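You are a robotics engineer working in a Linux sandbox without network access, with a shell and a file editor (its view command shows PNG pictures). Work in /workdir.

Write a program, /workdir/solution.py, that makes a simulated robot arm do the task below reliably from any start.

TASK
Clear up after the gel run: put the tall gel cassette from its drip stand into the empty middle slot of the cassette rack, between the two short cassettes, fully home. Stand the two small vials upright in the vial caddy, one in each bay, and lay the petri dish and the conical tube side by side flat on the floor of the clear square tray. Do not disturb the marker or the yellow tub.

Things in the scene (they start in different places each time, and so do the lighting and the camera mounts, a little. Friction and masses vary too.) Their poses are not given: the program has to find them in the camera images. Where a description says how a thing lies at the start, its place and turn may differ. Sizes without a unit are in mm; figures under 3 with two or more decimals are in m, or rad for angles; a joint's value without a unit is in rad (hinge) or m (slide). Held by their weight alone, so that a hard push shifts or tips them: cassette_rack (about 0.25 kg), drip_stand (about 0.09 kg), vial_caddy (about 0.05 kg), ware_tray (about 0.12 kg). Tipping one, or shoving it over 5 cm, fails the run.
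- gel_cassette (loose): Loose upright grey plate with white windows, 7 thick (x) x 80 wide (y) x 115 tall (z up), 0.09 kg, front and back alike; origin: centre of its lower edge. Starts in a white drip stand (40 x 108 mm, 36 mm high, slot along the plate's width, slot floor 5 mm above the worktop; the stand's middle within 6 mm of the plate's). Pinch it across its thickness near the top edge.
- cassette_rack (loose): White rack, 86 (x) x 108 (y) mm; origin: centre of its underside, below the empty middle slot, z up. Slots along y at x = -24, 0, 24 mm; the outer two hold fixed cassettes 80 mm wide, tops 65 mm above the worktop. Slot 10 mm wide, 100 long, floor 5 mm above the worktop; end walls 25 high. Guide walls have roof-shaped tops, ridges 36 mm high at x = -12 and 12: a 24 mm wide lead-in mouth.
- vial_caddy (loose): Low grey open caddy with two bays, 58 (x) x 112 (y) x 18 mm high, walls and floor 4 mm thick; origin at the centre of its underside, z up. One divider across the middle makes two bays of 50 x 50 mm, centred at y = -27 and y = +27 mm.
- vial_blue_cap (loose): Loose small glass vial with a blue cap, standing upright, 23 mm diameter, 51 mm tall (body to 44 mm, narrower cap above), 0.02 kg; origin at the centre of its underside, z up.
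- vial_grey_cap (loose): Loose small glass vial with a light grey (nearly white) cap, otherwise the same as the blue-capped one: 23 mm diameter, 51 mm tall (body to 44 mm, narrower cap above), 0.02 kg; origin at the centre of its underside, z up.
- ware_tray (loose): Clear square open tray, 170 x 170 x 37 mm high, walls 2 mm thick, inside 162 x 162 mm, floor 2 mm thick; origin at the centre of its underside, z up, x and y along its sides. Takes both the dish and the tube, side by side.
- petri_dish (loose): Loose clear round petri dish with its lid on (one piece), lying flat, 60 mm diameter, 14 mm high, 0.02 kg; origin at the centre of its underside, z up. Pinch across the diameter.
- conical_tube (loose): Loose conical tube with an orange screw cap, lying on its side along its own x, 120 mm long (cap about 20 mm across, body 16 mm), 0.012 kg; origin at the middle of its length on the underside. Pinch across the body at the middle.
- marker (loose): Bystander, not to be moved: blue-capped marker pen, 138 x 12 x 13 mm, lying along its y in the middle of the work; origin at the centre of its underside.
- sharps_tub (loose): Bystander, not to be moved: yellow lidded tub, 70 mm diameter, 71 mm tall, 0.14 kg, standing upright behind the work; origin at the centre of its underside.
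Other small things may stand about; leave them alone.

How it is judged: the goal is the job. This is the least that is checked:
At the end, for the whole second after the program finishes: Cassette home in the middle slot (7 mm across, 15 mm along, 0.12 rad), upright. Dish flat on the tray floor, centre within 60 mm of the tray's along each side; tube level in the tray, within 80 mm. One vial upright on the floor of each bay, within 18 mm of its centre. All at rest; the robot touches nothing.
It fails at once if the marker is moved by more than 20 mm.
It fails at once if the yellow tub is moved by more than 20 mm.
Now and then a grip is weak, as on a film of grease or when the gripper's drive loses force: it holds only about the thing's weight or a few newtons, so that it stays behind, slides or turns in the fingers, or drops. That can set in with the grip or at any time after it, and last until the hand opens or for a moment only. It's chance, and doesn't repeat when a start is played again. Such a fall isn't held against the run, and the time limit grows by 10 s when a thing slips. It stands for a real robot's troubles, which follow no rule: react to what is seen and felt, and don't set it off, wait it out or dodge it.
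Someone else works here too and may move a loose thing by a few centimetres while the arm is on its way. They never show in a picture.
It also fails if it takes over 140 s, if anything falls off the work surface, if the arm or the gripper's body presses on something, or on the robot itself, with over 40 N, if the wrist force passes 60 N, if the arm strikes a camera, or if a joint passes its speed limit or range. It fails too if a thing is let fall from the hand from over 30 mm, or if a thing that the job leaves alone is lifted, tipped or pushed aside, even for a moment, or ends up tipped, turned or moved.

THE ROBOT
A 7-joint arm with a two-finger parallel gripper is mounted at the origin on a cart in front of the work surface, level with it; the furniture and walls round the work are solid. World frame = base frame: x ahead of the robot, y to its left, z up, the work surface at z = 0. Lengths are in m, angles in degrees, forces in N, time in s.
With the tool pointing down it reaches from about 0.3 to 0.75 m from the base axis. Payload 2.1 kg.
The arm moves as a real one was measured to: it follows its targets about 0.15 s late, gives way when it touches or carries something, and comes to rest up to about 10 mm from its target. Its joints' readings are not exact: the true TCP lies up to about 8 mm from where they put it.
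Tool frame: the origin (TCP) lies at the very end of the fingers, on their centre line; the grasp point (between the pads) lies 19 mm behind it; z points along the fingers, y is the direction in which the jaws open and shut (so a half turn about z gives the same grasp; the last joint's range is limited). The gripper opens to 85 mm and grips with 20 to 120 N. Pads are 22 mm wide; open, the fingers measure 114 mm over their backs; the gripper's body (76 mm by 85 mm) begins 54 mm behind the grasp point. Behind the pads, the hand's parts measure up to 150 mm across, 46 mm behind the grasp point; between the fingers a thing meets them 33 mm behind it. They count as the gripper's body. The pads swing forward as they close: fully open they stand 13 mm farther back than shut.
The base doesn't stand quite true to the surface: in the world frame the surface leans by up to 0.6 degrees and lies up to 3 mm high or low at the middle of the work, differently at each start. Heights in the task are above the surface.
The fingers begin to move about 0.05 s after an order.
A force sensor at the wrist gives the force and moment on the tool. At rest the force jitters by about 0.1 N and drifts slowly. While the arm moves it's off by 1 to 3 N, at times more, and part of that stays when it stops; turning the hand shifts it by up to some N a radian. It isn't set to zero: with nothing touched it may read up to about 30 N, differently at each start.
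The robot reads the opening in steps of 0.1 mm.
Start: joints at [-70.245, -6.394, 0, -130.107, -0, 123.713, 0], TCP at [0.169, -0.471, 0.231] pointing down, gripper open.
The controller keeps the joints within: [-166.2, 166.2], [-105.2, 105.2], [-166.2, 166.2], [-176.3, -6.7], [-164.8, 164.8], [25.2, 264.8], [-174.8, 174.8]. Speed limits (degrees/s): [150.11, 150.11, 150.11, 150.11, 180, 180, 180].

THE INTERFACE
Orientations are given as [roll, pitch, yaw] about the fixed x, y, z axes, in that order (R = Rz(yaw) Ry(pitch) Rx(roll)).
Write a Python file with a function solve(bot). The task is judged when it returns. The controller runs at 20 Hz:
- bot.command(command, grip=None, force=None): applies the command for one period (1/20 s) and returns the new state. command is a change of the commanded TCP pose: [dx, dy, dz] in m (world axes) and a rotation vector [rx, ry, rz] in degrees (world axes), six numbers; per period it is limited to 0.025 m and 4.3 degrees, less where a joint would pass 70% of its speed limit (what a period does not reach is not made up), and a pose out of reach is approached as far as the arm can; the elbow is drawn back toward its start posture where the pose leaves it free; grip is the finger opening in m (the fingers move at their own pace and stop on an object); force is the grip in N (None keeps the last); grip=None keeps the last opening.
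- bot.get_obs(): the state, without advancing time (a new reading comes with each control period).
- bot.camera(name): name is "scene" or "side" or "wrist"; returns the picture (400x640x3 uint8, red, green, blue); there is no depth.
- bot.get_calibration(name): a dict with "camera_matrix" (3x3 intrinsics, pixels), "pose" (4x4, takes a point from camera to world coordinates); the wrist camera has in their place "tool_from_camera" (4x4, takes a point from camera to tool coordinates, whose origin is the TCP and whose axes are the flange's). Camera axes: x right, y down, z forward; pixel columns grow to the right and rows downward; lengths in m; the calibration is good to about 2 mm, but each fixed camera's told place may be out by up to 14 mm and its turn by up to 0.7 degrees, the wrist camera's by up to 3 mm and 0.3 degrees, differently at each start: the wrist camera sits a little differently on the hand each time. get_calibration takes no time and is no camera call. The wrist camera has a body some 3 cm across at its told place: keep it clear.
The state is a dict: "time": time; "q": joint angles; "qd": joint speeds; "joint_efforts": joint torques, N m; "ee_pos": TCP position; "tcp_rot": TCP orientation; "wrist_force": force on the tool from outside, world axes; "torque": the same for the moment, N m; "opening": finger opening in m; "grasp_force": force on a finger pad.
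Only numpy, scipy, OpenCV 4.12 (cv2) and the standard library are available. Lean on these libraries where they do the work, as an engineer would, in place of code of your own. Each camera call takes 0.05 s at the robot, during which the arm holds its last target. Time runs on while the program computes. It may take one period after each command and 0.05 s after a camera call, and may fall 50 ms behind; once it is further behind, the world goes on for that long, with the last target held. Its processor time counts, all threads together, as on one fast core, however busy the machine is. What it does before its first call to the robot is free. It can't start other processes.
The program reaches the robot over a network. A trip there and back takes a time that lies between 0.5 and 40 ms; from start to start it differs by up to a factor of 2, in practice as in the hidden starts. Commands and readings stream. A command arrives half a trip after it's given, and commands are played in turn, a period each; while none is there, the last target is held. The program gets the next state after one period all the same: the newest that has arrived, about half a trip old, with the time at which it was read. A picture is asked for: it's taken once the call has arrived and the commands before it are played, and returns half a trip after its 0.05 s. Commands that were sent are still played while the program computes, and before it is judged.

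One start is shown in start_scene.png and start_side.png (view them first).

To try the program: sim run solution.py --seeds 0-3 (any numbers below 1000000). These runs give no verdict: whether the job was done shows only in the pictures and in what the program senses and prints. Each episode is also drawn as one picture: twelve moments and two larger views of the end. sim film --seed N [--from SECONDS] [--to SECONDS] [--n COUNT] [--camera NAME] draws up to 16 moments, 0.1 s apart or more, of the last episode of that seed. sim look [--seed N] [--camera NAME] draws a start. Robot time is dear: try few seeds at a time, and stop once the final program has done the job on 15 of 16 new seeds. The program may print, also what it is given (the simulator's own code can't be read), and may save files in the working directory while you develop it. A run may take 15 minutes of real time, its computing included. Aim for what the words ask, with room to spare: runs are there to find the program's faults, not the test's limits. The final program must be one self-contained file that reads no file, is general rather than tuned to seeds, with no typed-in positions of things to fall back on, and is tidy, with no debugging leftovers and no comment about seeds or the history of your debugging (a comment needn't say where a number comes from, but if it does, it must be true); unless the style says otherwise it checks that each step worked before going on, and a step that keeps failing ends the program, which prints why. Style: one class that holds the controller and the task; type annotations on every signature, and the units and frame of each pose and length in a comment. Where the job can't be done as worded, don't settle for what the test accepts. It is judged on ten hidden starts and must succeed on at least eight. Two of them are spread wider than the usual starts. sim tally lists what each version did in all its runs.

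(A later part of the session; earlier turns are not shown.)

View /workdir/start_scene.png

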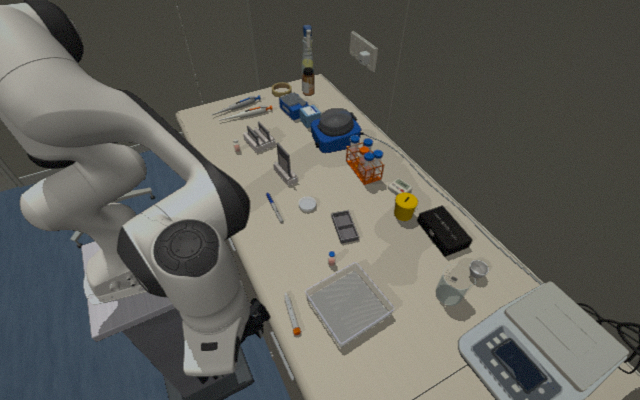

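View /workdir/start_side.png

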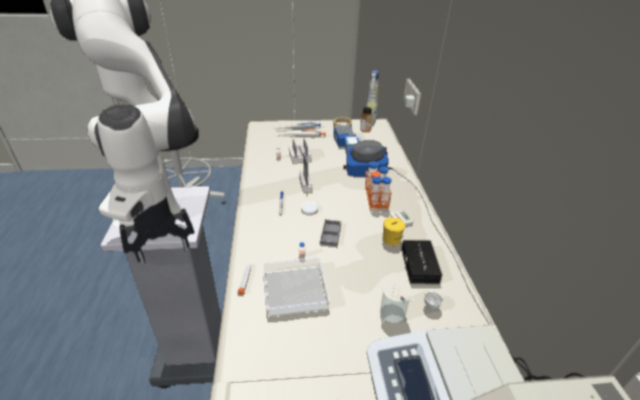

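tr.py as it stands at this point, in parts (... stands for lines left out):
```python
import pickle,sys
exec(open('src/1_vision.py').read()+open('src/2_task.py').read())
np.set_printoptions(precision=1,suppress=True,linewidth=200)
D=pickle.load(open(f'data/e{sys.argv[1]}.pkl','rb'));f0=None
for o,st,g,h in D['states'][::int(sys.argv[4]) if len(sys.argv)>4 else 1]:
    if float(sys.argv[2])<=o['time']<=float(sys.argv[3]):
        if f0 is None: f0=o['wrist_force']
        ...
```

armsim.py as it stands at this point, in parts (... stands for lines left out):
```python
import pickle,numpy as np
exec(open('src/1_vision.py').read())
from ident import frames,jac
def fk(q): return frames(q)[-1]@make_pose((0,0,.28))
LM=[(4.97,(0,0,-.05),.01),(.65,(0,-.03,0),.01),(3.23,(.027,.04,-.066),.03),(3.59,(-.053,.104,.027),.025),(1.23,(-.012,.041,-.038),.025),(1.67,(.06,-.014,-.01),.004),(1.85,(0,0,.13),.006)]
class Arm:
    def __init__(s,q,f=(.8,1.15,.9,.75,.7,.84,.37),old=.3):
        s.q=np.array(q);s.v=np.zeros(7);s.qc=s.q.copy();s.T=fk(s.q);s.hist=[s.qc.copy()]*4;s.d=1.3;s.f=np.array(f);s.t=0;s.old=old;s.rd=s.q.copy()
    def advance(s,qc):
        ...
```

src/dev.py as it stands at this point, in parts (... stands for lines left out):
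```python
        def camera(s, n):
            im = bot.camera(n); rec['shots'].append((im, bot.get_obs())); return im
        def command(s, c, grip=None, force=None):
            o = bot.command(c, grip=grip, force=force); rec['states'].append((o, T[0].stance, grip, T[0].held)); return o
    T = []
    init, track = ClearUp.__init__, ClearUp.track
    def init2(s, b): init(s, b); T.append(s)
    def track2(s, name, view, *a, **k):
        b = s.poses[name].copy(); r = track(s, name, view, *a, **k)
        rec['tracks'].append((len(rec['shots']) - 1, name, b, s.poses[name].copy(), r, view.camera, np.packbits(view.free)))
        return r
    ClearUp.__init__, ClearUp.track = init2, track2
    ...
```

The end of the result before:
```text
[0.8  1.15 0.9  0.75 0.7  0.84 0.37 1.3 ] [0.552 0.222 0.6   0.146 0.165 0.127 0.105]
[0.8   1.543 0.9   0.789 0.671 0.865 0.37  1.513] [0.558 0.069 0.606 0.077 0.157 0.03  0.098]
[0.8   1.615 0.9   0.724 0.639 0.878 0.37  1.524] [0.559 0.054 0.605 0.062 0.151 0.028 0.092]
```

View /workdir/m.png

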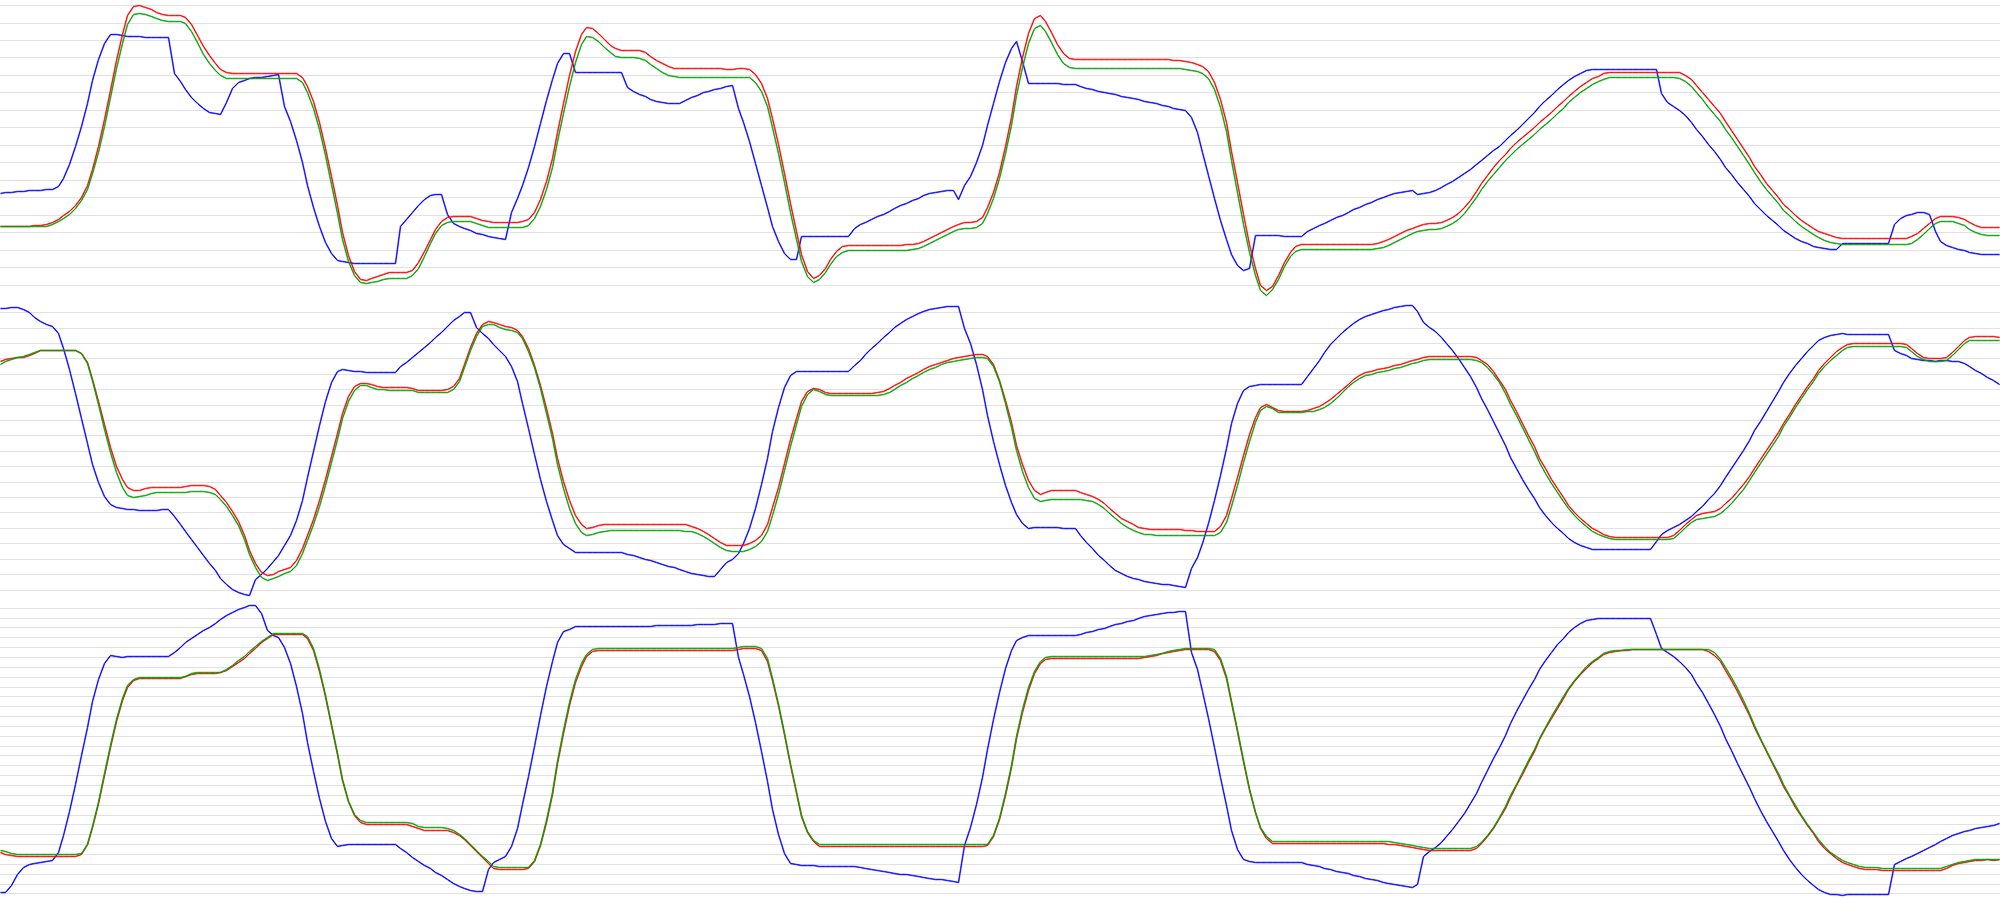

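```bash
cd /workdir; sed -i 's/f=(.8,1.15,.9,.75,.7,.84,.37)/f=(.8,1.6,.9,.73,.65,.87,.37)/; s/s.d=1.3/s.d=1.5/' armsim.py; python3 - <<'E'
s=open('src/2_task.py').read()
a=s.index("    def step(");b=s.index("        if self.held and self.state")
s=s[:a]+'''    def step(self, stance: Array) -> None:
        """Order a stance for one period.

        The path is smoothed, and the order leads it by as much as the arm's springs must stretch
        to overcome damping, inertia and most of the joints' friction.
        """
        self.stance, self.asked = stance, self.asked[1:] + [stance]
        self.path = self.path[1:] + [tool_pose(np.mean(self.asked, axis=0))]
        jacobian, stiffness, damping, inertia = arm_model(np.radians(self.state["q"]))
        inverse = jacobian.T @ np.linalg.inv(jacobian @ jacobian.T + 1e-4 * np.eye(6))
        before, speed = (inverse @ twist_between(*self.path[k - 1:k + 1 or None]) / PERIOD for k in (-2, -1))
        spring, drag = stiffness @ inverse @ self.error, damping @ speed
        friction = FRICTION * np.tanh((speed * 0.12 + inverse @ self.error) / EPS)
        torque = KP * spring + drag + KM * inertia @ (speed - before) / PERIOD + friction
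        lead = self.trim + jacobian @ np.linalg.solve(stiffness, torque)
        change = twist_between(self.sent, shifted(self.path[-1], lead))
        change /= max(1, np.linalg.norm(change[:3]) / 0.024, np.linalg.norm(change[3:]) / 0.072, abs(inverse @ change).max() / 0.075)
        self.sent = shifted(self.sent, change)
        self.state = self.bot.command(np.r_[change[:3], np.degrees(change[3:])], grip=self.grip, force=self.force)
        now = self.measured()
        self.error = twist_between(now, self.path[0])
'''+s[b:]
s=s.replace("            raise RuntimeError(f\"the {name} slipped out of the fingers\")\n        return error\n","            raise RuntimeError(f\"the {name} slipped out of the fingers\")\n")
a=s.index("        self.trail = [");b=s.index("        self.grip, self.force = OPEN")
s=s[:a]+'''        self.asked = [self.stance] * 3              # the stances last asked for
        self.path = [self.sent] * 3                 # their running means as tool poses, world; the arm is at the first
        self.error = np.zeros(6)                    # from the arm to its path: m and rad, world
        self.trim = np.zeros(6)                     # added to the orders against lasting errors: m and rad, world
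'''+s[b:]
a=s.index("STICTION =");b=s.index("OPEN = 0.085 ")
s=s[:a]+"FRICTION = 0.9 * np.array([0.8, 1.6, 0.9, 0.73, 0.65, 0.87, 0.37])   # N m, a little under each joint's own\nEPS=0.001\nKP=0.0\nKM=1.0\n"+s[b:]
s=s.replace("LAG = 4                       # periods by which the readings trail the orders\n","")
a=s.index("def arm_jacobian");b=s.index("def raised(")
s=s[:a]+'''def arm_model(joints: Array) -> tuple[Array, Array, Array, Array]:
    """The TCP's Jacobian (m, rad, world) and the joints' stiffness, damping and inertia (SI) at these angles (rad).

    The springs and dampers, at the flange and in the joints, agree with recorded moves of this arm.
    """
    links = [(0, 0.333, 0), (0, 0, -1), (0, 0.316, 1), (0.0825, 0, 1), (-0.0825, 0.384, -1), (0, 0, 1), (0.088, 0, 1)]
    frame, frames = np.eye(4), []
    for (length, offset, quarter_turns), angle in zip(links, joints):   # modified Denavit-Hartenberg, m
        frame = frame @ make_pose((length, 0, 0), (quarter_turns * np.pi / 2, 0, 0)) @ make_pose((0, 0, offset), (0, 0, angle))
        frames.append(frame)
    axes, origins = np.array(frames)[:, :3, 2], np.array(frames)[:, :3, 3]

    def jacobian(link: int, along: float) -> Array:
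        return np.c_[np.cross(axes, origins[link] + along * axes[link] - origins), axes].T * (np.arange(7) <= link)

    flange = jacobian(6, 0.107)
    stiffness = flange.T * np.repeat((750, 15), 3) @ flange + np.diag((40, 30, 50, 25, 35, 25, 10))
    damping = flange.T * np.repeat((37, 2), 3) @ flange + np.diag((4, 6, 5, 5, 3, 2, 1))
    lumps = [(5.5, jacobian(3, 0)[:3]), (3.3, jacobian(4, 0)[:3]), (1.85, jacobian(6, 0.13)[:3])]   # kg
    return jacobian(6, 0.28), stiffness, damping, 0.06 * np.eye(7) + sum(mass * j.T @ j for mass, j in lumps)


'''+s[b:]
s=s.replace("@ legs, GM * (speed < 0.2))","@ legs)")
open('src/2_task.py','w').write(s)
s=open('src/1_vision.py').read()
s=s.replace("def project(",'''def shifted(pose: Array, twist: Array) -> Array:
    """The pose after a shift (m) and a turn about its own origin (rotation vector, rad), parent axes."""
    result = make_pose(pose[:3, 3] + twist[:3], twist[3:])
    result[:3, :3] = result[:3, :3] @ pose[:3, :3]
    return result


def project(''').replace('''        pose[:3, 3] += axes @ (step * spread)[:3]
        pose[:3, :3] = cv2.Rodrigues(axes @ (step * spread)[3:])[0] @ pose[:3, :3]
''','''        pose = shifted(pose, ((step * spread).reshape(2, 3) @ axes.T).ravel())
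''').replace("pose, drift, spread = pose.copy(), np.zeros(6), np.asarray(spread, float)","drift, spread = np.zeros(6), np.asarray(spread, float)")
open('src/1_vision.py','w').write(s)
E
cat > tune.py <<'E'
from armsim import Arm
exec(open('src/1_vision.py').read()+open('src/2_task.py').read())
from multiprocessing import Pool
np.set_printoptions(precision=1,suppress=True,linewidth=200)
F0=FRICTION/.9
def run(p):
    global EPS,KP,KM,FRICTION
    EPS,KP,KM,k,d=p;FRICTION=F0*k
    a=Arm(np.radians([-20,-6.4,0,-130.1,0,123.7,0]));a.d=d;t=ClearUp(a);L=[];st=t.step
    def s2(s): st(s);L.append(twist_between(t.measured(),tool_pose(s)))
    t.step=s2;far=[];lat=[];end=[];ang=[]
    for P in ([.36,-.2,.01,0,0],[.66,.05,.03,1.2,0],[.5,.3,.09,-.7,0]):
        P=np.array(P);t.move(raised(P,.1));t.wait(.3);far.append(np.linalg.norm(L[-1][:3]))
        for z,sp,dx in((.05,.15,0),(.05,.1,.003),(0,.04,0),(.03,.06,0),(.1,.15,0)):
            P[0]+=dx;n=len(L);t.move(raised(P,z),speed=sp);t.wait(.3);E=np.array(L[n:])
            if not dx: lat.append(np.linalg.norm(E[:,:2],axis=1).max());ang.append(np.linalg.norm(E[:,3:],axis=1).max())
            end.append(np.linalg.norm(E[-1,:3]))
    return '%s far %s lat %.1f %.1f end %.1f %.1f ang %.2f peak %.2f'%(p,np.array(far)*1e3,np.mean(lat)*1e3,max(lat)*1e3,np.mean(end)*1e3,max(end)*1e3,np.degrees(max(ang)),a.peak)
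import itertools
for r in Pool(4).map(run,list(itertools.product((.0003,.001,.002),(0,.5),(.7,1.),(.9,),(1.5,)))+[(.001,kp,1,k,d) for kp in (0,.3) for k in(.8,1.) for d in(1.1,1.9)]): print(r)
E
OMP_NUM_THREADS=1 python3 tune.py
```

```text
(0.0003, 0, 0.7, 0.9, 1.5) far [1.3 1.4 0.7] lat 1.2 1.6 end 1.0 2.2 ang 0.55 peak 0.67
(0.0003, 0, 1.0, 0.9, 1.5) far [1.9 1.7 0.7] lat 1.2 1.7 end 1.0 2.0 ang 0.53 peak 0.67
(0.0003, 0.5, 0.7, 0.9, 1.5) far [1.7 0.6 2.1] lat 1.8 2.6 end 2.1 3.7 ang 0.55 peak 0.67
(0.0003, 0.5, 1.0, 0.9, 1.5) far [1.4 0.3 2. ] lat 1.6 2.1 end 2.5 5.2 ang 0.50 peak 0.67
(0.001, 0, 0.7, 0.9, 1.5) far [1.3 1.3 0.8] lat 1.2 1.7 end 1.0 2.1 ang 0.54 peak 0.67
(0.001, 0, 1.0, 0.9, 1.5) far [1.8 1.4 0.9] lat 1.1 1.6 end 0.9 2.0 ang 0.50 peak 0.67
(0.001, 0.5, 0.7, 0.9, 1.5) far [1.8 0.5 1.5] lat 1.8 2.6 end 2.0 3.8 ang 0.54 peak 0.67
(0.001, 0.5, 1.0, 0.9, 1.5) far [1.4 0.3 1.4] lat 1.5 2.1 end 2.5 5.2 ang 0.48 peak 0.67
(0.002, 0, 0.7, 0.9, 1.5) far [1.2 1.2 1.3] lat 1.4 1.9 end 1.1 2.1 ang 0.54 peak 0.67
(0.002, 0, 1.0, 0.9, 1.5) far [1.8 1.  1.5] lat 1.3 1.7 end 1.0 2.1 ang 0.49 peak 0.67
(0.002, 0.5, 0.7, 0.9, 1.5) far [1.7 0.4 1.3] lat 1.8 2.5 end 2.1 4.4 ang 0.54 peak 0.67
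(0.002, 0.5, 1.0, 0.9, 1.5) far [1.4 0.2 1.1] lat 1.6 2.0 end 2.5 5.6 ang 0.48 peak 0.67
(0.001, 0, 1, 0.8, 1.1) far [1.9 1.3 1.4] lat 1.6 2.2 end 1.3 2.5 ang 0.61 peak 0.67
(0.001, 0, 1, 0.8, 1.9) far [2.  1.  1.4] lat 1.7 2.4 end 1.1 1.9 ang 0.62 peak 0.65
(0.001, 0, 1, 1.0, 1.1) far [1.9 2.  0.5] lat 0.9 1.6 end 1.5 2.9 ang 0.46 peak 0.67
(0.001, 0, 1, 1.0, 1.9) far [1.5 0.9 0.6] lat 0.9 1.8 end 0.7 1.9 ang 0.43 peak 0.67
(0.001, 0.3, 1, 0.8, 1.1) far [1.6 0.9 1.1] lat 1.5 2.1 end 2.0 4.2 ang 0.51 peak 0.67
(0.001, 0.3, 1, 0.8, 1.9) far [1.9 1.2 1.1] lat 1.8 2.7 end 1.5 2.7 ang 0.59 peak 0.65
(0.001, 0.3, 1, 1.0, 1.1) far [1.7 1.8 0.3] lat 1.0 2.0 end 2.4 4.5 ang 0.42 peak 0.67
(0.001, 0.3, 1, 1.0, 1.9) far [2.  1.  1.1] lat 1.4 2.2 end 1.3 2.6 ang 0.45 peak 0.67
```

```bash
cd /workdir; python3 - <<'E'
s=open('src/2_task.py').read()
head=s[:s.index("# ---------------------------------------------------------------------------------------------- the task")]
a=head.index("    knuckle = min(75");b=head.index("    return np.vstack([half, half")
head=head[:a]+'''    sections = [(0, 11, inner + 7), (9, 11, inner + 8), (18, 12, inner + 13), (27, 13, inner + 15), (36, 14, inner + 15),
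                (44, 19, inner + 30), (52, 19, inner + 32), (70, 19, inner / 2 + 52), (88, 19, 69)]
    half = np.vstack([filled((-x, x), (inner, y), (-back - z,), 12) for z, x, y in sections]   # mm behind the tips
                     + [filled((-38, 38), (0, 43), (-73, -100), 20), filled((-88, 40), (0, 25), (-125,), 20),
                        filled((-50, 50), (0, 50), (-170, -290), 50)])
'''+head[b:]
head=head.replace('filled((-3, 3), (-40, 40), (0, 115))','filled((-3.5, 3.5), (-40, 40), (0, 115), 7)').replace('(-8, 8), (1, 17))','(-8, 8), (0, 18))')
body='''# ---------------------------------------------------------------------------------------------- the task
PERIOD = 0.05                 # s, control period
FRICTION = 0.92 * np.array([0.8, 1.6, 0.9, 0.73, 0.65, 0.87, 0.37])   # N m, a little under each joint's own
OPEN = 0.085                  # m, widest opening
SURVEY = [(0.44, -0.24), (0.46, 0), (0.44, 0.24), (0.60, 0.22), (0.62, 0), (0.60, -0.22)]   # m, world, TCP
SURVEY_HEIGHT = 0.33          # m, world, TCP
WORK_LOW, WORK_HIGH = np.array([0.24, -0.52]), np.array([0.78, 0.52])   # m, world: the part of the bench in reach
SEEN = 0.3                    # least score at which a thing counts as seen where it is expected
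SURE = 0.45                   # least score at which it counts as seen elsewhere
BUMP = 22.0                   # N at the wrist that end a move
TRIES = 5                     # attempts at each thing

# home: where it belongs; seat: height of its origin there above the worktop, m; width: across the pinch, m;
# openings: of the fingers on the way in, m; tips: height of the fingertips above its origin, m; force: grip, N.
Job = namedtuple("Job", "home seat width openings tips force")
JOBS = {
    "dish": Job("tray", 0.002, 0.059, (0.082, 0.074), 0.003, 40),
    "tube": Job("tray", 0.002, 0.015, (0.040, 0.028), 0.003, 40),
    "blue vial": Job("caddy", 0.004, 0.023, (0.050, 0.036), 0.021, 40),
    "grey vial": Job("caddy", 0.004, 0.023, (0.050, 0.036), 0.021, 40),
    "cassette": Job("rack", 0.005, 0.007, (0.045,), 0.080, 70),
}
# tool: the tool's pose in the thing's frame; width, opening: as in Job, m; room: clearance round the hand, m.
Grasp = namedtuple("Grasp", "tool width opening room")
# pose: the thing's pose in the frame of its home; room: clearance round the thing and the hand, m.
Berth = namedtuple("Berth", "pose room")


def toppled(pose: Array) -> bool:
    """Whether a thing in this pose (world) has fallen over."""
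    return pose[2, 2] < 0.9


class ClearUp:
    """The arm's controller and the task. A step that fails raises RuntimeError with the reason."""

    def __init__(self, bot: Any) -> None:
        self.models, self.bulk = build_models(), build_bulk()
        self.bot = bot
        calibration = bot.get_calibration("wrist")
        self.matrix = np.array(calibration["camera_matrix"])    # px
        self.mount = np.array(calibration["tool_from_camera"])  # the camera's pose, tool frame
        self.state = bot.get_obs()
        self.sent = self.measured()                 # tool pose last ordered, world
        self.stance = stance_of(self.sent)          # stance last asked for
        self.asked = [self.stance] * 3              # the stances last asked for
        self.path = [self.sent] * 3                 # their running means as tool poses, world; the arm is at the first
        self.error = np.zeros(6)                    # from the arm to its path: m and rad, world
        self.trim = np.zeros(6)                     # added to the orders against lasting errors: m and rad, world
        self.idle_force = np.array(self.state["wrist_force"])   # the sensor's reading without contact, N, world
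        self.grip, self.force = OPEN, 40.0          # opening (m) and grip (N) ordered
        self.tint = np.zeros(2)                     # the worktop's blueness and pinkness
        self.poses: dict[str, Array] = {}           # the things' poses, world
        self.soundings: list[tuple] = []            # points of the worktop: x, y, z and z's error, m, world
        self.clutter = np.zeros((0, 3))             # points in all other things, m, world
        self.held: str | None = None
        self.in_hand = np.eye(4)                    # the held thing's pose, tool frame
        self.held_width = 0.0                       # m

    def say(self, text: str) -> None:
        print(f"{self.state['time']:6.1f} s  {text}")

    # ---- motion
    def measured(self) -> Array:
        """The tool's pose (world) as the joints read it."""
        turn = Rotation.from_euler("xyz", self.state["tcp_rot"], degrees=True)
        return make_pose(self.state["ee_pos"], turn.as_rotvec())

    def step(self, stance: Array, guarded: bool = True) -> None:
        """Order a stance for one period; if guarded, fail on a bump. Always fails when the held thing is lost.

        The path is smoothed, and the order leads it by as much as the arm's springs must stretch
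        to overcome damping, inertia and most of the joints' friction.
        """
        self.stance, self.asked = stance, self.asked[1:] + [stance]
        self.path = self.path[1:] + [tool_pose(np.mean(self.asked, axis=0))]
        jacobian, stiffness, damping, inertia = arm_model(np.radians(self.state["q"]))
        inverse = jacobian.T @ np.linalg.inv(jacobian @ jacobian.T + 1e-4 * np.eye(6))
        before, speed = (inverse @ twist_between(*self.path[k:k + 2]) / PERIOD for k in (0, 1))
        friction = FRICTION * np.tanh((0.12 * speed + inverse @ self.error) / 0.001)
        torque = damping @ speed + inertia @ (speed - before) / PERIOD + friction
        change = twist_between(self.sent, shifted(self.path[-1], self.trim + jacobian @ np.linalg.solve(stiffness, torque)))
        change /= max(1, np.linalg.norm(change[:3]) / 0.024, np.linalg.norm(change[3:]) / 0.072,
                      abs(inverse @ change).max() / 0.07)
        self.sent = shifted(self.sent, change)
        self.state = self.bot.command(np.r_[change[:3], np.degrees(change[3:])], grip=self.grip, force=self.force)
        self.error = twist_between(self.measured(), self.path[0])

        if self.held and self.state["opening"] < self.held_width - min(0.008, 0.5 * self.held_width):
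            name, self.held = self.held, None
            self.poses[name] = self.measured() @ self.in_hand
            raise RuntimeError(f"the {name} slipped out of the fingers")
        load = self.state["wrist_force"] - self.idle_force
        self.idle_force += 0.03 * load
        if guarded and np.linalg.norm(load) > BUMP:
            self.stop()
            raise RuntimeError("the hand bumped into something")

    def stop(self) -> None:
        """Ask for the stance the hand is in, which takes the load off a contact."""
        self.stance = np.r_[self.state["ee_pos"], self.stance[3:]]
        self.asked, self.path = [self.stance] * 3, [tool_pose(self.stance)] * 3
        self.error = np.zeros(6)

    def wait(self, seconds: float, guarded: bool = True) -> None:
        for _ in range(round(seconds / PERIOD)):
            self.step(self.stance, guarded)

    def move(self, *stances: Array, speed: float = 0.3, guarded: bool = True) -> None:
        """Pass through the stances on straight legs with rounded corners, at about this mean speed (m/s)."""
        start, legs = self.stance, np.diff([self.stance, *stances], axis=0)
        lengths, turns = np.linalg.norm(legs[:, :3], axis=1), np.linalg.norm(legs[:, 3:], axis=1)
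        spans = np.max([lengths / speed, np.sqrt(lengths / 0.24), turns / 0.85, np.sqrt(turns / 2)], axis=0) + 0.01
        begins = np.r_[0, np.cumsum(spans[:-1] - 0.35 * np.minimum(spans[:-1], spans[1:]))]
        for tick in range(1, int(np.ceil((begins[-1] + spans[-1]) / PERIOD)) + 1):
            share = np.clip((tick * PERIOD - begins) / spans, 0, 1)
            self.step(start + (share ** 2 * (3 - 2 * share)) @ legs, guarded)

    def settle(self, within: float = 0.002) -> None:
        """Hold the stance until the TCP is this near it (m) and true in its turn, or for a second at most."""
        self.wait(0.25)
        for tick in range(16):
            if np.linalg.norm(self.error[:3]) < within and np.linalg.norm(self.error[3:]) < 6 * within:
                break
            self.trim += 0.12 * self.error * (tick > 3)
            self.step(self.stance)

    def feel_down(self, lowest: float, push: float, speed: float) -> bool:
        """Lower the TCP (m/s) until it meets this upward force (N; True) or reaches this height (m, world)."""
        readings = []
        for _ in range(4):
            self.step(self.stance)
            readings.append(self.state["wrist_force"])
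        rest = np.mean(readings, axis=0)
        for _ in range(int((self.stance[2] - lowest) / speed / PERIOD) + 12):
            self.step(raised(self.stance, -min(speed * PERIOD, self.stance[2] - lowest)), guarded=False)
            load = self.state["wrist_force"] - rest
            if load[2] > push or np.linalg.norm(load) > push + 6:
                self.stop()
                return True
            if self.state["ee_pos"][2] < lowest + 0.002:
                break
        return False

    def work_fingers(self, opening: float) -> None:
        """Order an opening (m) and wait until the fingers stand still."""
        self.grip = opening
        self.wait(0.2, guarded=False)
        for _ in range(30):
            before = self.state["opening"]
            self.step(self.stance, guarded=False)
            if abs(self.state["opening"] - before) < 0.0003:
                break

    # ---- seeing
    def snap(self) -> tuple[Array, Array]:
        """A wrist picture, taken once the arm has come to rest, and the tool's pose (world) at the time."""
        self.wait(0.25)
        picture = self.bot.camera("wrist")
        self.state = self.bot.get_obs()
        return picture, self.measured()

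    def make_view(self, picture: Array, tool: Array) -> View:
        """Edges of a picture taken at this tool pose (world), leaving out the hand."""
        inner, back = 500 * self.state["opening"], 1000 * setback(self.state["opening"])   # mm, tool frame
        free = np.zeros(picture.shape[:2], bool)
        knuckles = project(self.mount, self.matrix, box((-11,), (0,), (-back - 22,)))[0, 1]
        left, right = project(self.mount, self.matrix, box((11,), (inner, -inner), (-back,)))[:, 0].astype(int)
        free[2:int(knuckles) + 26, 2:-2] = free[2:335, left:right] = True
        for side in (-1, 1):
            finger = np.vstack([box((-8, 11), (side * inner, side * (inner + 8)), (-back,)),
                                box((-11, 11), (side * inner, side * (inner + 17)), (-back - 20, -back - 40))])
            free &= ~silhouette(free.shape, project(self.mount, self.matrix, finger))
        return View(tool @ self.mount, self.matrix, free, find_edges(picture, free, self.tint))

    def look(self) -> View:
        """A view from where the hand is. What it holds is checked in it and then left out."""
        picture, tool = self.snap()
        view = self.make_view(picture, tool)
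        if not self.held:
            return view
        self.check_hold(view, tool)
        held = project(self.mount, self.matrix, apply(self.in_hand, self.bulk[self.held]))
        return masked(view, ~silhouette(view.free.shape, held))

    def check_hold(self, view: View, tool: Array) -> None:
        """Follow the held thing if it has slid or turned between the pads; tool: the tool's pose, world."""
        model = self.models["plate" if self.held == "cassette" else self.held]
        pads = make_pose((0, 0, -0.008))

        def fit(slide: float, turn: float, spread: Sequence[float]) -> Fit:
            guess = make_pose((0, 0, slide)) @ pads @ make_pose(turn=(0, turn, 0)) @ np.linalg.inv(pads) @ self.in_hand
            return refine(model, tool @ guess, [view], spread, tool[:3, :3])
        still = fit(0, 0, (0.002, 0.001, 0.001, 0.01, 0.01, 0.01))
        self.say(f"hold {self.held} {still.score:.2f}")

    def centre_camera(self, pictures: Sequence[Array]) -> None:
        """Correct the camera's mount along the jaws' axis from where the open fingers show in the pictures."""
        backdrop = np.max(pictures, axis=0)   # only the fingers are dark in all of them
        free = np.ones(backdrop.shape[:2], bool)
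        free[290:] = False
        inner, back = 500 * self.state["opening"], 1000 * setback(self.state["opening"]) + 3   # mm, tool frame
        pads = [solid(box((-9, 11), (s * inner, s * (inner + 6.5)), (-back, -50)), ("light", -1, 1.0)) for s in (-1, 1)]
        view = View(self.mount, self.matrix, free, find_edges(backdrop, free, self.tint))
        fit = refine(Model(pads, 0), np.eye(4), [view], (0.004, 0.004, 0.004, 0, 0, 0), gates=(10, 8, 6, 4, 3, 2, 2))
        if fit.score > 0.25:
            self.mount[1, 3] -= fit.pose[1, 3]

    def worktop(self, place: Array) -> float:
        """Height of the worktop (m, world) at a place (m, world): a plane through the soundings, the near ones first."""
        soundings = np.array(self.soundings).reshape(-1, 4)
        offsets = soundings[:, :2] - place[:2]
        weights = 1 / np.hypot(soundings[:, 3], 0.01 * np.linalg.norm(offsets, axis=1))
        rows = np.vstack([np.c_[np.ones(len(offsets)), offsets] * weights[:, None], np.diag((200, 100, 100))])
        return np.linalg.lstsq(rows, np.r_[soundings[:, 2] * weights, 0, 0, 0], rcond=None)[0][0]

    def resting(self, name: str, pose: Array) -> Array:
        """The pose (world) raised or lowered until the thing rests on the floor that is under it."""
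        floor = self.worktop(pose[:3, 3])
        if name == "cassette" and not toppled(pose):
            floor += JOBS[name].seat
        elif name in JOBS:
            for home, seat in (("tray", JOBS["dish"].seat), ("caddy", JOBS["blue vial"].seat)):
                inside = apply(np.linalg.inv(self.poses[home]), pose[:3, 3])
                floor += seat * np.all(abs(inside[:2]) < self.bulk[home][:, :2].max(axis=0))
        return make_pose((0, 0, floor - apply(pose, self.bulk[name])[:, 2].min())) @ pose

    def model_of(self, name: str, pose: Array) -> Model:
        """How a thing looks in this pose (world)."""
        if not toppled(pose):
            return self.models[name]
        return self.models["plate" if name == "cassette" else name]._replace(period=2 * np.pi)

    def scan(self, stances: Sequence[Array]) -> list[tuple[Array, Array]]:
        """A picture and the tool's pose (world) from each stance."""
        shots = []
        for stance in stances:
            self.move(stance, speed=0.33)
            shots.append(self.snap())
        return shots

    def detect(self, name: str, views: Sequence[View], rest: Array, low: Array, high: Array, shun: Array) -> Fit:
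        """The best match for a thing between the corners low and high (m, world), away from the points shun.

        rest: its pose (world) before it is turned about the vertical and shifted along the worktop.
        """
        model = self.model_of(name, rest)
        yaws = np.arange(0, model.period or 0.01, 0.052 if name == "tray" else 0.105)
        taken = cKDTree(shun[:, :2])
        guesses = [pose @ rest for pose in propose(moved(model, rest), views, low, high, yaws, 60)
                   if taken.query(pose[:2, 3])[0] > 0.01][:8 if name == "cassette" else 4]
        tilt = 0.1 * toppled(rest)
        fits = [refine(model, pose, views, (0.01, 0.01, 0.005, tilt, tilt, 0.1)) for pose in guesses]
        return max(fits, key=lambda fit: fit.score, default=Fit(rest, 0.0))

    def survey(self) -> None:
        """Photograph the bench from above and find every thing on it."""
        shots = self.scan([np.array([x, y, SURVEY_HEIGHT, 0, 0]) for x, y in SURVEY])
        pictures = [picture for picture, _ in shots]
        self.tint = np.median([colour_planes(picture[100:240:2, ::2])[1:] for picture in pictures], axis=(0, 2, 3))
        self.centre_camera(pictures)
        views = [masked(self.make_view(picture, tool), bench_mask(picture, self.tint)) for picture, tool in shots]
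        for name in ("rack", "tray", "dish", "blue vial", "grey vial", "marker", "tube", "caddy", "cassette"):
            rise = JOBS[name].seat if name == "cassette" else 0.0
            fit = self.detect(name, views, make_pose((0, 0, rise)), WORK_LOW, WORK_HIGH, self.obstacles())
            self.say(f"{name} at {fit.pose[:3, 3].round(3)}, score {fit.score:.2f}")
            if fit.score < 0.2:
                raise RuntimeError(f"the {name} is nowhere to be seen")
            self.poses[name] = fit.pose
            if name != "tray":
                self.soundings.append((*fit.pose[:2, 3], fit.pose[2, 3] - rise, 0.004))
        self.poses["stand"] = make_pose((0, 0, -JOBS["cassette"].seat)) @ self.poses["cassette"]
        self.clutter = find_clutter(pictures, views, self.tint, self.obstacles())

    def search(self, name: str) -> None:
        """Find a thing that has fallen or gone astray, however it lies: first nearby, then all over the bench."""
        place = np.clip(self.poses[name][:2, 3], WORK_LOW + 0.1, WORK_HIGH - 0.1)
        rests = [np.eye(4)] + [make_pose(turn=(0, np.pi / 2, 0))] * (JOBS[name].home != "tray")
        shun = self.obstacles(name, "stand", "rack", "tray", "caddy")
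        nearby = [np.r_[place + (0.04, side), 0.24, 0, 0] for side in (-0.06, 0.06)]
        everywhere = [np.array([x, y, SURVEY_HEIGHT, 0, 0]) for x, y in SURVEY]
        for stances, reach, least in ((nearby, 0.2, SURE), (everywhere, 1.0, SEEN)):
            self.travel(stances[0])
            views = [masked(self.make_view(*shot), bench_mask(shot[0], self.tint)) for shot in self.scan(stances)]
            low, high = np.maximum(place - reach, WORK_LOW), np.minimum(place + reach, WORK_HIGH + 0.05)
            lifts = [self.resting(name, make_pose((*place, 0)) @ rest)[2, 3] for rest in rests]
            fits = [self.detect(name, views, make_pose((0, 0, lift)) @ rest, low, high, shun) for rest, lift in zip(rests, lifts)]
            fit = max(fits, key=lambda f: f.score)
            self.say(f"search {[round(f.score, 2) for f in fits]} {fit.pose[:3].round(3).tolist()}")
            if fit.score >= least:
                self.poses[name] = fit.pose
                return
        raise RuntimeError(f"the {name} is nowhere to be seen")

    def track(self, name: str, view: View, reach: float, least: float = SEEN) -> bool:
        """Find a thing again within this reach (m) of where it was; what stands in it is taken along."""
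        before = self.resting(name, self.poses[name])
        model, place = self.model_of(name, before), before[:2, 3]
        rest = make_pose((*-place, 0)) @ before
        guesses = [before]
        if reach:
            yaws = np.linspace(-0.42, 0.42, 9) if model.period else np.zeros(1)
            guesses += [pose @ rest for pose in propose(moved(model, rest), [view], place - reach, place + reach, yaws, 3)]
        fits = [refine(model, guess, [view], (0.01, 0.01, 0.001, 0, 0, 0.1 * bool(model.period))) for guess in guesses]
        fit = max(fits, key=lambda f: f.score - 0.06 * (np.linalg.norm(f.pose[:2, 3] - place) > 0.01))
        self.score = fit.score
        if fit.score < least:
            return False
        along = [other for other, job in JOBS.items() if job.home == name and other != self.held and self.is_home(other)]
        if name == "cassette" and np.linalg.norm(self.poses["stand"][:2, 3] - place) < 0.01:
            along.append("stand")
        for other in along:
            self.poses[other] = fit.pose @ np.linalg.inv(self.poses[name]) @ self.poses[other]
        self.poses[name] = fit.pose
        return True

    def is_home(self, name: str) -> bool:
        """Whether a thing, as last seen, is where it belongs."""
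        home = JOBS[name].home
        pose = np.linalg.inv(self.poses[home]) @ self.poses[name]
        x, y = abs(pose[:2, 3])
        if home == "rack":
            return not toppled(pose) and x < 0.006 and y < 0.013 and abs(pose[0, 1]) < 0.08
        if home == "caddy":
            return not toppled(pose) and max(x, abs(y - 0.027)) < 0.015
        return abs(apply(pose, self.bulk[name])[:, :2]).max() < 0.085

    # ---- planning
    def obstacles(self, *leave_out: str | None) -> Array:
        """Points (m, world) in all known things but these, after one far below the bench."""
        return np.vstack([np.full((1, 3), -1.0)] + [apply(pose, self.bulk[name]) for name, pose in self.poses.items()
                                                    if name not in leave_out])

    def gauge(self, *leave_out: str | None) -> Callable[[Array], float]:
        """A function that gives the clearance (m, up to 0.018) of points (m, world) from all things but these."""
        known, other = cKDTree(self.obstacles(*leave_out)), cKDTree(self.clutter)

        def clearance(points: Array) -> float:
            return min(0.018, known.query(points, distance_upper_bound=0.018)[0].min(),
                       other.query(points, distance_upper_bound=0.014)[0].min() + 0.004)
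        return clearance

    def strain(self, tool: Array) -> float:
        """The cost (in m of clearance) of a tool pose (world): for the turn to it and for nearing the arm's limits."""
        stance, wrist = stance_of(tool), apply(tool, np.array([0, 0, -0.27]))
        twist, reach = abs(stance[3] - np.arctan2(wrist[1], wrist[0])), np.hypot(*wrist[:2])
        return (0.0025 * abs(stance[3] - self.stance[3]) + 0.001 * twist + 0.1 * max(twist - 2.3, 0)
                + 0.5 * max(0.32 - reach, reach - 0.72, 0) * (abs(stance[4]) > 0.2))

    def grasps(self, name: str) -> list[tuple[Array, float, float]]:
        """The ways to pinch a thing as it lies: the tool's pose in its frame, the width and the opening (m)."""
        job, pose = JOBS[name], self.poses[name]
        if not toppled(pose):
            yaws = {"cassette": (np.pi / 2, -np.pi / 2), "tube": (0, np.pi)}.get(name, np.arange(24) * np.pi / 12)
            return [(tool_pose(np.array([x, 0, job.tips - setback(job.width), yaw, 0])), job.width, opening)
                    for yaw in yaws for opening in job.openings for x in ((0, -0.015, 0.015) if name == "tube" else (0,))]
        # The hand leans toward the top of a toppled thing, so that it leans the other way once the thing is upright.
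        width, openings, along = (0.080, (OPEN,), 0.075) if name == "cassette" else (job.width, job.openings, 0.032)
        heading, lean = np.arctan2(pose[1, 2], pose[0, 2]), np.arccos(pose[2, 2]) / 2
        spot = apply(pose, np.array([0, 0, along]))
        ways = []
        for yaw, pitch in ((heading, lean), (heading + np.pi, -lean)):
            tool = tool_pose(np.r_[spot, yaw, pitch])
            tool[:3, 3] += (setback(width) + 0.008) * tool[:3, 2]
            corners = apply(tool, box((-11, 11), (0,), (-1000 * setback(width),)))
            tool[2, 3] += max(self.worktop(spot) + 0.001 - corners[:, 2].min(), 0)
            ways += [(np.linalg.inv(pose) @ tool, width, opening) for opening in openings]
        return ways

    def choose_grasp(self, name: str) -> Grasp:
        """The pinch with the most room round the hand; a wide opening and the thing's middle are preferred."""
        pose, clearance = self.poses[name], self.gauge(name)
        ways = self.grasps(name)
        hands = {opening: hand_points(opening) for opening in {way[2] for way in ways}}
        grasps = [Grasp(tool, width, opening, clearance(apply(pose @ tool, hands[opening]))) for tool, width, opening in ways]
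        return max(grasps, key=lambda g: min(g.room, 0.014) + 0.3 * g.opening - 0.2 * abs(g.tool[0, 3]) - self.strain(pose @ g.tool))

    def choose_berth(self, name: str, in_hand: Array, width: float) -> Berth:
        """The free place in its home that leaves most room for a thing held in this pose (tool frame) and width (m)."""
        job, circle = JOBS[name], np.arange(24) * np.pi / 12
        if name == "cassette":
            spots = [(0, 0, 0), (0, 0, np.pi)]
        elif job.home == "caddy":
            spots = [(0, y, yaw) for y in (-0.027, 0.027) for yaw in circle]
        elif name == "dish":
            spots = [(-0.037 * np.sin(side), 0.037 * np.cos(side), yaw) for side in circle[::6] for yaw in circle]
        else:
            spots = [(-y * np.sin(side), y * np.cos(side), side + flip)
                     for y in (0.034, 0.044) for side in circle[::6] for flip in (0, np.pi)]
        home, hand = self.poses[job.home], hand_points(min(width + 0.014, OPEN))
        for_hand, for_thing = self.gauge(name), self.gauge(name, job.home)
        options = []
        for x, y, yaw in spots:
            pose = make_pose((x, y, job.seat), (0, 0, yaw))
            tool = home @ pose @ np.linalg.inv(in_hand)
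            vacancy = for_thing(apply(home @ pose, self.bulk[name]))
            room = min(for_hand(apply(tool, hand)), vacancy)
            options.append((room - self.strain(tool) - (vacancy < 0.008), Berth(pose, room)))
        return max(options, key=lambda option: option[0])[1]

    def next_job(self, names: Sequence[str]) -> str:
        """The first of these things that there is room to move, or else the one with the most room."""
        def room(name: str) -> float:
            grasp = self.choose_grasp(name)
            return min(grasp.room, self.choose_berth(name, np.linalg.inv(grasp.tool), grasp.width).room)

        rooms = {}
        for name in names:
            rooms[name] = room(name)
            if rooms[name] > 0.008:
                break
        return max(rooms, key=rooms.get)

    def travel(self, goal: Array) -> None:
        """Go to a stance by rising, crossing clear above everything on the way, and coming down."""
        points = hand_points(max(self.grip, self.state["opening"]))[::2]
        if self.held:
            points = np.vstack([points, apply(self.in_hand, self.bulk[self.held])[::3]])
        swept = np.vstack([apply(tool_pose(stance * (1, 1, 0, 1, 1)), points) for stance in np.linspace(self.stance, goal, 30)])
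        tops, solids = np.zeros((140, 200), np.float32), np.vstack([self.obstacles(self.held), self.clutter])

        def cells(spots: Array) -> tuple:
            return tuple(np.clip((spots[:, :2] / 0.008 + (0, 100)).astype(int), 0, np.array(tops.shape) - 1).T)
        np.maximum.at(tops, cells(solids), solids[:, 2])
        tops = cv2.dilate(tops, cv2.getStructuringElement(cv2.MORPH_ELLIPSE, (9, 9)))
        height = np.max(tops[cells(swept)] - swept[:, 2]) + 0.035
        self.move(raised(self.stance, max(height - self.stance[2], 0)), raised(goal, max(height - goal[2], 0)), goal)

    # ---- the steps of a job
    def sight(self, name: str, stance: Array, height: float, ahead: float) -> None:
        """Find a thing and its neighbours again from this high (m) above a stance and this far ahead (m, tool x)."""
        for extra in (0, 0.1):
            self.travel(stance + (ahead * np.cos(stance[3]), ahead * np.sin(stance[3]), height + extra, 0, 0))
            view = self.look()
            if self.track(name, view, 0.06 + extra / 2):
                break
        else:
            raise RuntimeError(f"the {name} is not where it was")
        for other in self.poses.keys() - {name, self.held, "stand"}:
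            if np.linalg.norm(apply(self.poses[other], self.bulk[other])[:, :2] - stance[:2], axis=1).min() < 0.08:
                self.track(other, view, 0.04 * (other != "cassette"), SURE)

    def line_up(self, name: str, aim: Callable[[], Array], height: float) -> Array:
        """Stand this high (m) above the stance aim() gives, following the thing if it has moved; returns that stance."""
        for _ in range(4):
            stance = aim()
            self.move(raised(stance, height))
            if not self.track(name, self.look(), 0.05):
                raise RuntimeError(f"the {name} is not to be seen from close by")
            if np.linalg.norm((aim() - stance)[:3]) < 0.007:
                return aim()
        raise RuntimeError(f"the {name} does not stay in one place")

    def pick(self, name: str) -> None:
        """Pinch a thing and lift it."""
        def aim() -> Array:
            return stance_of(self.poses[name] @ grasp.tool)

        grasp = self.choose_grasp(name)
        self.grip, self.force = grasp.opening, JOBS[name].force
        self.sight(name, aim() * (1, 1, 1, 1, 0), 0.11, 0.0)
        grasp = self.choose_grasp(name)
        self.grip = grasp.opening
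        above = max(apply(self.poses[name], self.bulk[name])[:, 2].max() - aim()[2] + 0.018, 0.045)
        if np.linalg.norm((aim() - self.stance)[3:]) > 0.3:
            self.travel(raised(aim(), 0.11))
        stance = self.line_up(name, aim, above)
        floor = self.resting(name, self.poses[name])
        floor = apply(floor, self.bulk[name])[:, 2].min()
        touch = stance[2] + floor - apply(tool_pose(stance), hand_points(grasp.opening))[:, 2].min()   # TCP height, world
        if stance[2] - touch < 0.016:
            self.move(raised(stance, max(touch - stance[2] + 0.022, 0.02)), speed=0.1)
            self.settle()
            if not self.feel_down(touch - 0.014, 3, 0.025) or self.stance[2] > touch + 0.011:
                raise RuntimeError(f"the fingers did not find the worktop beside the {name}")
            error = self.stance[2] - touch
            self.say(f"touch {error * 1000:.1f}")
            self.soundings.append((*stance[:2], self.worktop(stance) + error, 0.001))
            self.poses[name] = make_pose((0, 0, error)) @ self.poses[name]
            self.move(aim(), guarded=False)
        else:
            self.move(raised(stance, above - 0.008), speed=0.1)
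            self.settle()
            if self.feel_down(stance[2], 4, 0.05):
                raise RuntimeError(f"the fingers struck something on the way down to the {name}")
        self.settle()
        self.work_fingers(0.0)
        if abs(self.state["opening"] - grasp.width) > 0.004:
            raise RuntimeError(f"the fingers closed to {self.state['opening'] * 1000:.0f} mm on the {name}")
        self.in_hand = np.linalg.inv(grasp.tool)
        self.in_hand[[0, 2], 3] = (np.linalg.inv(self.measured()) @ self.poses[name])[[0, 2], 3]
        self.held, self.held_width = name, self.state["opening"]
        self.move(raised(self.stance, 0.045), speed=0.08)

    def place(self, name: str) -> None:
        """Set the held thing down in its home, let go and rise clear of it."""
        def aim() -> Array:
            return stance_of(self.poses[job.home] @ berth.pose @ np.linalg.inv(self.in_hand))

        job, berth = JOBS[name], self.choose_berth(name, self.in_hand, self.held_width)
        self.sight(job.home, aim(), 0.14 if job.home == "tray" else 0.1, 0.03)
        berth = self.choose_berth(name, self.in_hand, self.held_width)
        if np.linalg.norm((aim() - self.stance)[3:]) > 0.3:
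            self.travel(raised(aim(), 0.1))
        stance = self.line_up(job.home, aim, {"tray": 0.052, "caddy": 0.068, "rack": 0.078}[job.home])
        self.move(raised(stance, 0.045 if name == "cassette" else 0.022), speed=0.1)
        self.settle()
        self.feel_down(stance[2] - 0.012, 5 if name == "cassette" else 3, 0.03)
        early = self.state["ee_pos"][2] - stance[2]
        self.say(f"contact {early * 1000:.1f} mm early")
        if early > 0.011:
            raise RuntimeError(f"the {name} stopped {early * 1000:.0f} mm short of its place")
        self.wait(0.1, guarded=False)
        self.poses[name] = self.resting(name, self.poses[job.home] @ berth.pose)
        self.held = None
        self.work_fingers(min(self.held_width + (0.03 if name == "cassette" else 0.014), OPEN))
        self.move(raised(self.stance, 0.075), speed=0.1)

    def confirm(self, name: str) -> None:
        """Check from above that a thing just set down is in its home."""
        self.work_fingers(OPEN) if name == "cassette" else None
        view = self.look()
        self.track(JOBS[name].home, view, 0.0)
        seen = self.track(name, view, 0.0 if name == "cassette" else 0.04)
        self.say(f"{name} {self.score:.2f} {(1000 * apply(np.linalg.inv(self.poses[JOBS[name].home]), self.poses[name][:3, 3])).round(1)}")
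        if not seen or not self.is_home(name):
            raise RuntimeError(f"the {name} is not seen in its place")

    def back_off(self) -> None:
        """Rise straight up after a failed step, letting go of anything that is not properly held."""
        if not self.held and self.grip == 0:
            self.work_fingers(min(self.state["opening"] + 0.015, OPEN))
        self.move(raised(self.stance, 0.06), speed=0.12, guarded=False)
        if not self.held:
            self.grip = OPEN

    def put_away(self, name: str) -> None:
        """Take a thing to its home, trying again from wherever it is after a failure."""
        for attempt in range(TRIES):
            try:
                if attempt:
                    self.back_off()
                    if not self.held:
                        self.search(name)
                        if self.is_home(name):
                            return
                if not self.held:
                    self.pick(name)
                self.place(name)
                return self.confirm(name)
            except RuntimeError as reason:
                self.say(str(reason))
        raise RuntimeError(f"{TRIES} attempts at the {name} have failed")

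    def run(self) -> None:
        self.survey()
        waiting = list(JOBS)
        while waiting:
            name = self.next_job(waiting)
            self.put_away(name)
            waiting.remove(name)


def solve(bot: Any) -> None:
    task = ClearUp(bot)
    try:
        task.run()
    except RuntimeError as reason:
        task.say(f"giving up: {reason}")
'''
open('src/2_task.py','w').write(head+body)
s=open('src/1_vision.py').read()
a=s.index("def on_bench");b=s.index("def find_clutter")
s=s[:a]+'''def bench_mask(picture: Array, bench_tint: Array) -> Array:
    """The pixels on this side of the worktop's near border, which is at the top of the picture."""
    light, blue, _ = colour_planes(picture[::2, ::2])
    alike = (abs(blue - bench_tint[0]) < 0.03) & (light > np.percentile(light, 70) - 0.35)
    alike = cv2.morphologyEx(alike.astype(np.uint8), cv2.MORPH_OPEN, np.ones((13, 13), np.uint8))
    alike[len(alike) // 2:] = 1
    return cv2.fillConvexPoly(np.zeros(picture.shape[:2], np.uint8), 2 * cv2.convexHull(cv2.findNonZero(alike)), 1) > 0


def silhouette(shape: tuple[int, ...], pixels: Array) -> Array:
    """Mask of the pixels' convex hull with a small margin."""
    ring = cv2.convexHull(pixels.round().astype(np.int32))
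    return cv2.polylines(cv2.fillConvexPoly(np.zeros(shape, np.uint8), ring, 1), [ring], True, 1, 7) > 0


def masked(view: View, mask: Array) -> View:
    """The part of a view that lies within a mask."""
    edges = {}
    for channel, (pixels, normals, _) in view.edges.items():
        keep = pick_pixels(mask, pixels)
        edges[channel] = (pixels[keep], normals[keep], cKDTree(edge_keys(channel, pixels[keep], normals[keep])))
    return view._replace(free=view.free & mask, edges=edges)


'''+s[b:]
s=s.replace('''high: Array, floor: float, yaws: Array,
            count: int) -> list[Array]:
    """The likeliest poses (world) of a thing standing at height floor between the corners low and high (m, world).''','''high: Array, yaws: Array, count: int) -> list[Array]:
    """The likeliest poses (world, at height 0) of a model between the corners low and high (m, world).''').replace("height = floor + points","height = points").replace("peak * CELL), floor)","peak * CELL), 0)")
s=s.replace('''    rack = [solid''','''    plate = [solid(box((-3.5, 3.5), (-40, 40), (0, 115)), dark, blue, edge)]
    plate += [sheer(box((x,), (-31, 31), (10, 85)), bright) for x in (-3.6, 3.6)]
    rack = [solid''').replace('''"cassette": Model(cassette, np.pi), ''','''"cassette": Model(cassette, np.pi), "plate": Model(plate, np.pi), ''')
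open('src/1_vision.py','w').write(s)
s=open('src/dev.py').read()
s=s.replace("s.poses[name].copy(), r, view","s.poses[name].copy(), s.score, view").replace("T[0].held))","T[0].held, T[0].in_hand.copy()))")
open('src/dev.py','w').write(s)
E
sed -i 's/for o,st,g,h in/for o,st,g,h,*_ in/' tr.py; bash go.sh 13,5,8,11
```

```text
seed 13: ran (43.8 s, 3.57 s of it while the program computed)
  peaks (forces smoothed over 0.04 s; joint_speed as a share of its limit): {'wrist_N': 14.21, 'joint_speed': 0.42}; upsets: ['cassette_rack was moved 32 mm at 11.9 s']
      15.9 s  touch 4.3
      17.3 s  the dish slipped out of the fingers
      20.5 s  search [np.float64(0.87)] [[1.0, -0.019, 0.0, 0.416], [0.019, 1.0, 0.0, 0.219], [0.0, 0.0, 1.0, 0.006]]
      24.9 s  touch 1.0
      28.4 s  hold dish 0.59
      29.4 s  hold dish 0.38
      30.1 s  hold dish 0.25
      30.1 s  the tray is not to be seen from close by
      31.4 s  hold dish 0.23
      32.5 s  hold dish 0.38
      33.2 s  hold dish 0.26
      34.7 s  contact 12.6 mm early
      34.7 s  the dish stopped 13 mm short of its place
      36.1 s  hold dish 0.27
      37.2 s  hold dish 0.35
      37.8 s  hold dish 0.26
      38.5 s  hold dish 0.30
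      38.5 s  the tray is not to be seen from close by
      39.8 s  hold dish 0.26
      41.0 s  hold dish 0.33
      42.4 s  contact 12.0 mm early
      42.4 s  the dish stopped 12 mm short of its place
      42.4 s  giving up: 5 attempts at the dish have failed
seed 5: ran (76.64 s, 3.92 s of it while the program computed)
  peaks (forces smoothed over 0.04 s; joint_speed as a share of its limit): {'wrist_N': 13.16, 'joint_speed': 0.64}
      15.3 s  touch 1.1
      18.4 s  hold dish 0.42
      19.5 s  hold dish 0.57
      21.9 s  contact 5.0 mm early
      23.3 s  dish 0.73 [35.4  0.4  6.2]
      28.7 s  touch 6.1
      32.7 s  hold tube 0.54
      33.8 s  hold tube 0.44
      35.4 s  contact 6.1 mm early
      36.9 s  tube 0.48 [-44.3   2.4   6.7]
      43.8 s  hold blue vial 0.38
      44.8 s  hold blue vial 0.34
      46.5 s  contact 4.5 mm early
      48.0 s  blue vial 0.65 [ 1.5 30.7  7.4]
      56.1 s  hold grey vial 0.54
      57.0 s  hold grey vial 0.47
      58.8 s  contact 5.3 mm early
      60.2 s  grey vial 0.45 [  0.4 -26.1   7.4]
      69.6 s  hold cassette 0.62
      70.4 s  hold cassette 0.63
      73.2 s  contact -2.5 mm early
      75.2 s  cassette 0.78 [-0.5  1.4  5. ]
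seed 8: ran (78.08 s, 3.9 s of it while the program computed)
  peaks (forces smoothed over 0.04 s; joint_speed as a share of its limit): {'wrist_N': 15.53, 'joint_speed': 0.49}; upsets: ['cassette_rack was moved 16 mm at 23.2 s']
      15.4 s  touch 1.3
      18.6 s  hold dish 0.58
      19.7 s  hold dish 0.65
      21.3 s  contact 5.7 mm early
      22.8 s  dish 0.75 [ -1.6 -36.7   6.6]
      27.3 s  touch 4.1
      30.8 s  hold tube 0.47
      31.9 s  hold tube 0.51
      32.5 s  hold tube 0.48
      34.2 s  contact 6.0 mm early
      35.7 s  tube 0.45 [ 2.1 32.1  6.1]
      42.9 s  hold blue vial 0.52
      43.8 s  hold blue vial 0.51
      45.5 s  contact 4.3 mm early
      47.0 s  blue vial 0.61 [  0.6 -27.5   7.6]
      56.9 s  hold grey vial 0.33
      57.7 s  hold grey vial 0.37
      59.7 s  contact 2.4 mm early
      61.1 s  grey vial 0.44 [ 2.4 24.5  7.4]
      71.0 s  hold cassette 0.45
      71.9 s  hold cassette 0.58
      74.6 s  contact 0.1 mm early
      76.6 s  cassette 0.81 [-0.2  0.6  4.2]
seed 11: ran (89.53 s, 5.21 s of it while the program computed)
  peaks (forces smoothed over 0.04 s; joint_speed as a share of its limit): {'wrist_N': 15.84, 'joint_speed': 0.57}
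      16.2 s  touch 1.4
      20.8 s  hold dish 0.63
      21.9 s  hold dish 0.62
      22.5 s  hold dish 0.61
      23.9 s  contact 9.0 mm early
      25.4 s  dish 0.74 [37.3 -0.4  6.5]
      30.0 s  touch 1.4
      33.0 s  hold tube 0.71
      34.1 s  hold tube 0.71
      34.7 s  hold tube 0.74
      36.3 s  contact 7.7 mm early
      37.7 s  tube 0.89 [-44.6  -0.1   6.8]
      45.4 s  hold blue vial 0.57
      46.3 s  hold blue vial 0.57
      48.1 s  contact 3.6 mm early
      49.6 s  blue vial 0.61 [ -0.4 -29.1   7.1]
      56.5 s  hold grey vial 0.36
      57.3 s  hold grey vial 0.27
      59.0 s  contact 4.0 mm early
      60.5 s  grey vial 0.25 [-0.  27.   7.9]
      60.5 s  the grey vial is not seen in its place
      64.1 s  search [np.float64(0.21), np.float64(0.27)] [[-0.007, 0.958, -0.288, 0.557], [-0.013, -0.288, -0.958, 0.089], [-1.0, -0.003, 0.014, 0.013]]
      73.4 s  search [np.float64(0.44), np.float64(0.32)] [[1.0, -0.0, 0.0, 0.556], [0.0, 1.0, 0.0, 0.272], [0.0, 0.0, 1.0, 0.003]]
      82.4 s  hold cassette 0.65
      83.2 s  hold cassette 0.63
      86.0 s  contact 0.1 mm early
      88.1 s  cassette 0.80 [-0.5 -0.   5. ]
seed 5 drawn, picture: /workdir/pics/film_23_5.png
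seed 8 drawn, picture: /workdir/pics/film_23_8.png
seed 11 drawn, picture: /workdir/pics/film_23_11.png
seed 13 drawn, picture: /workdir/pics/film_23_13.png
4 run
```

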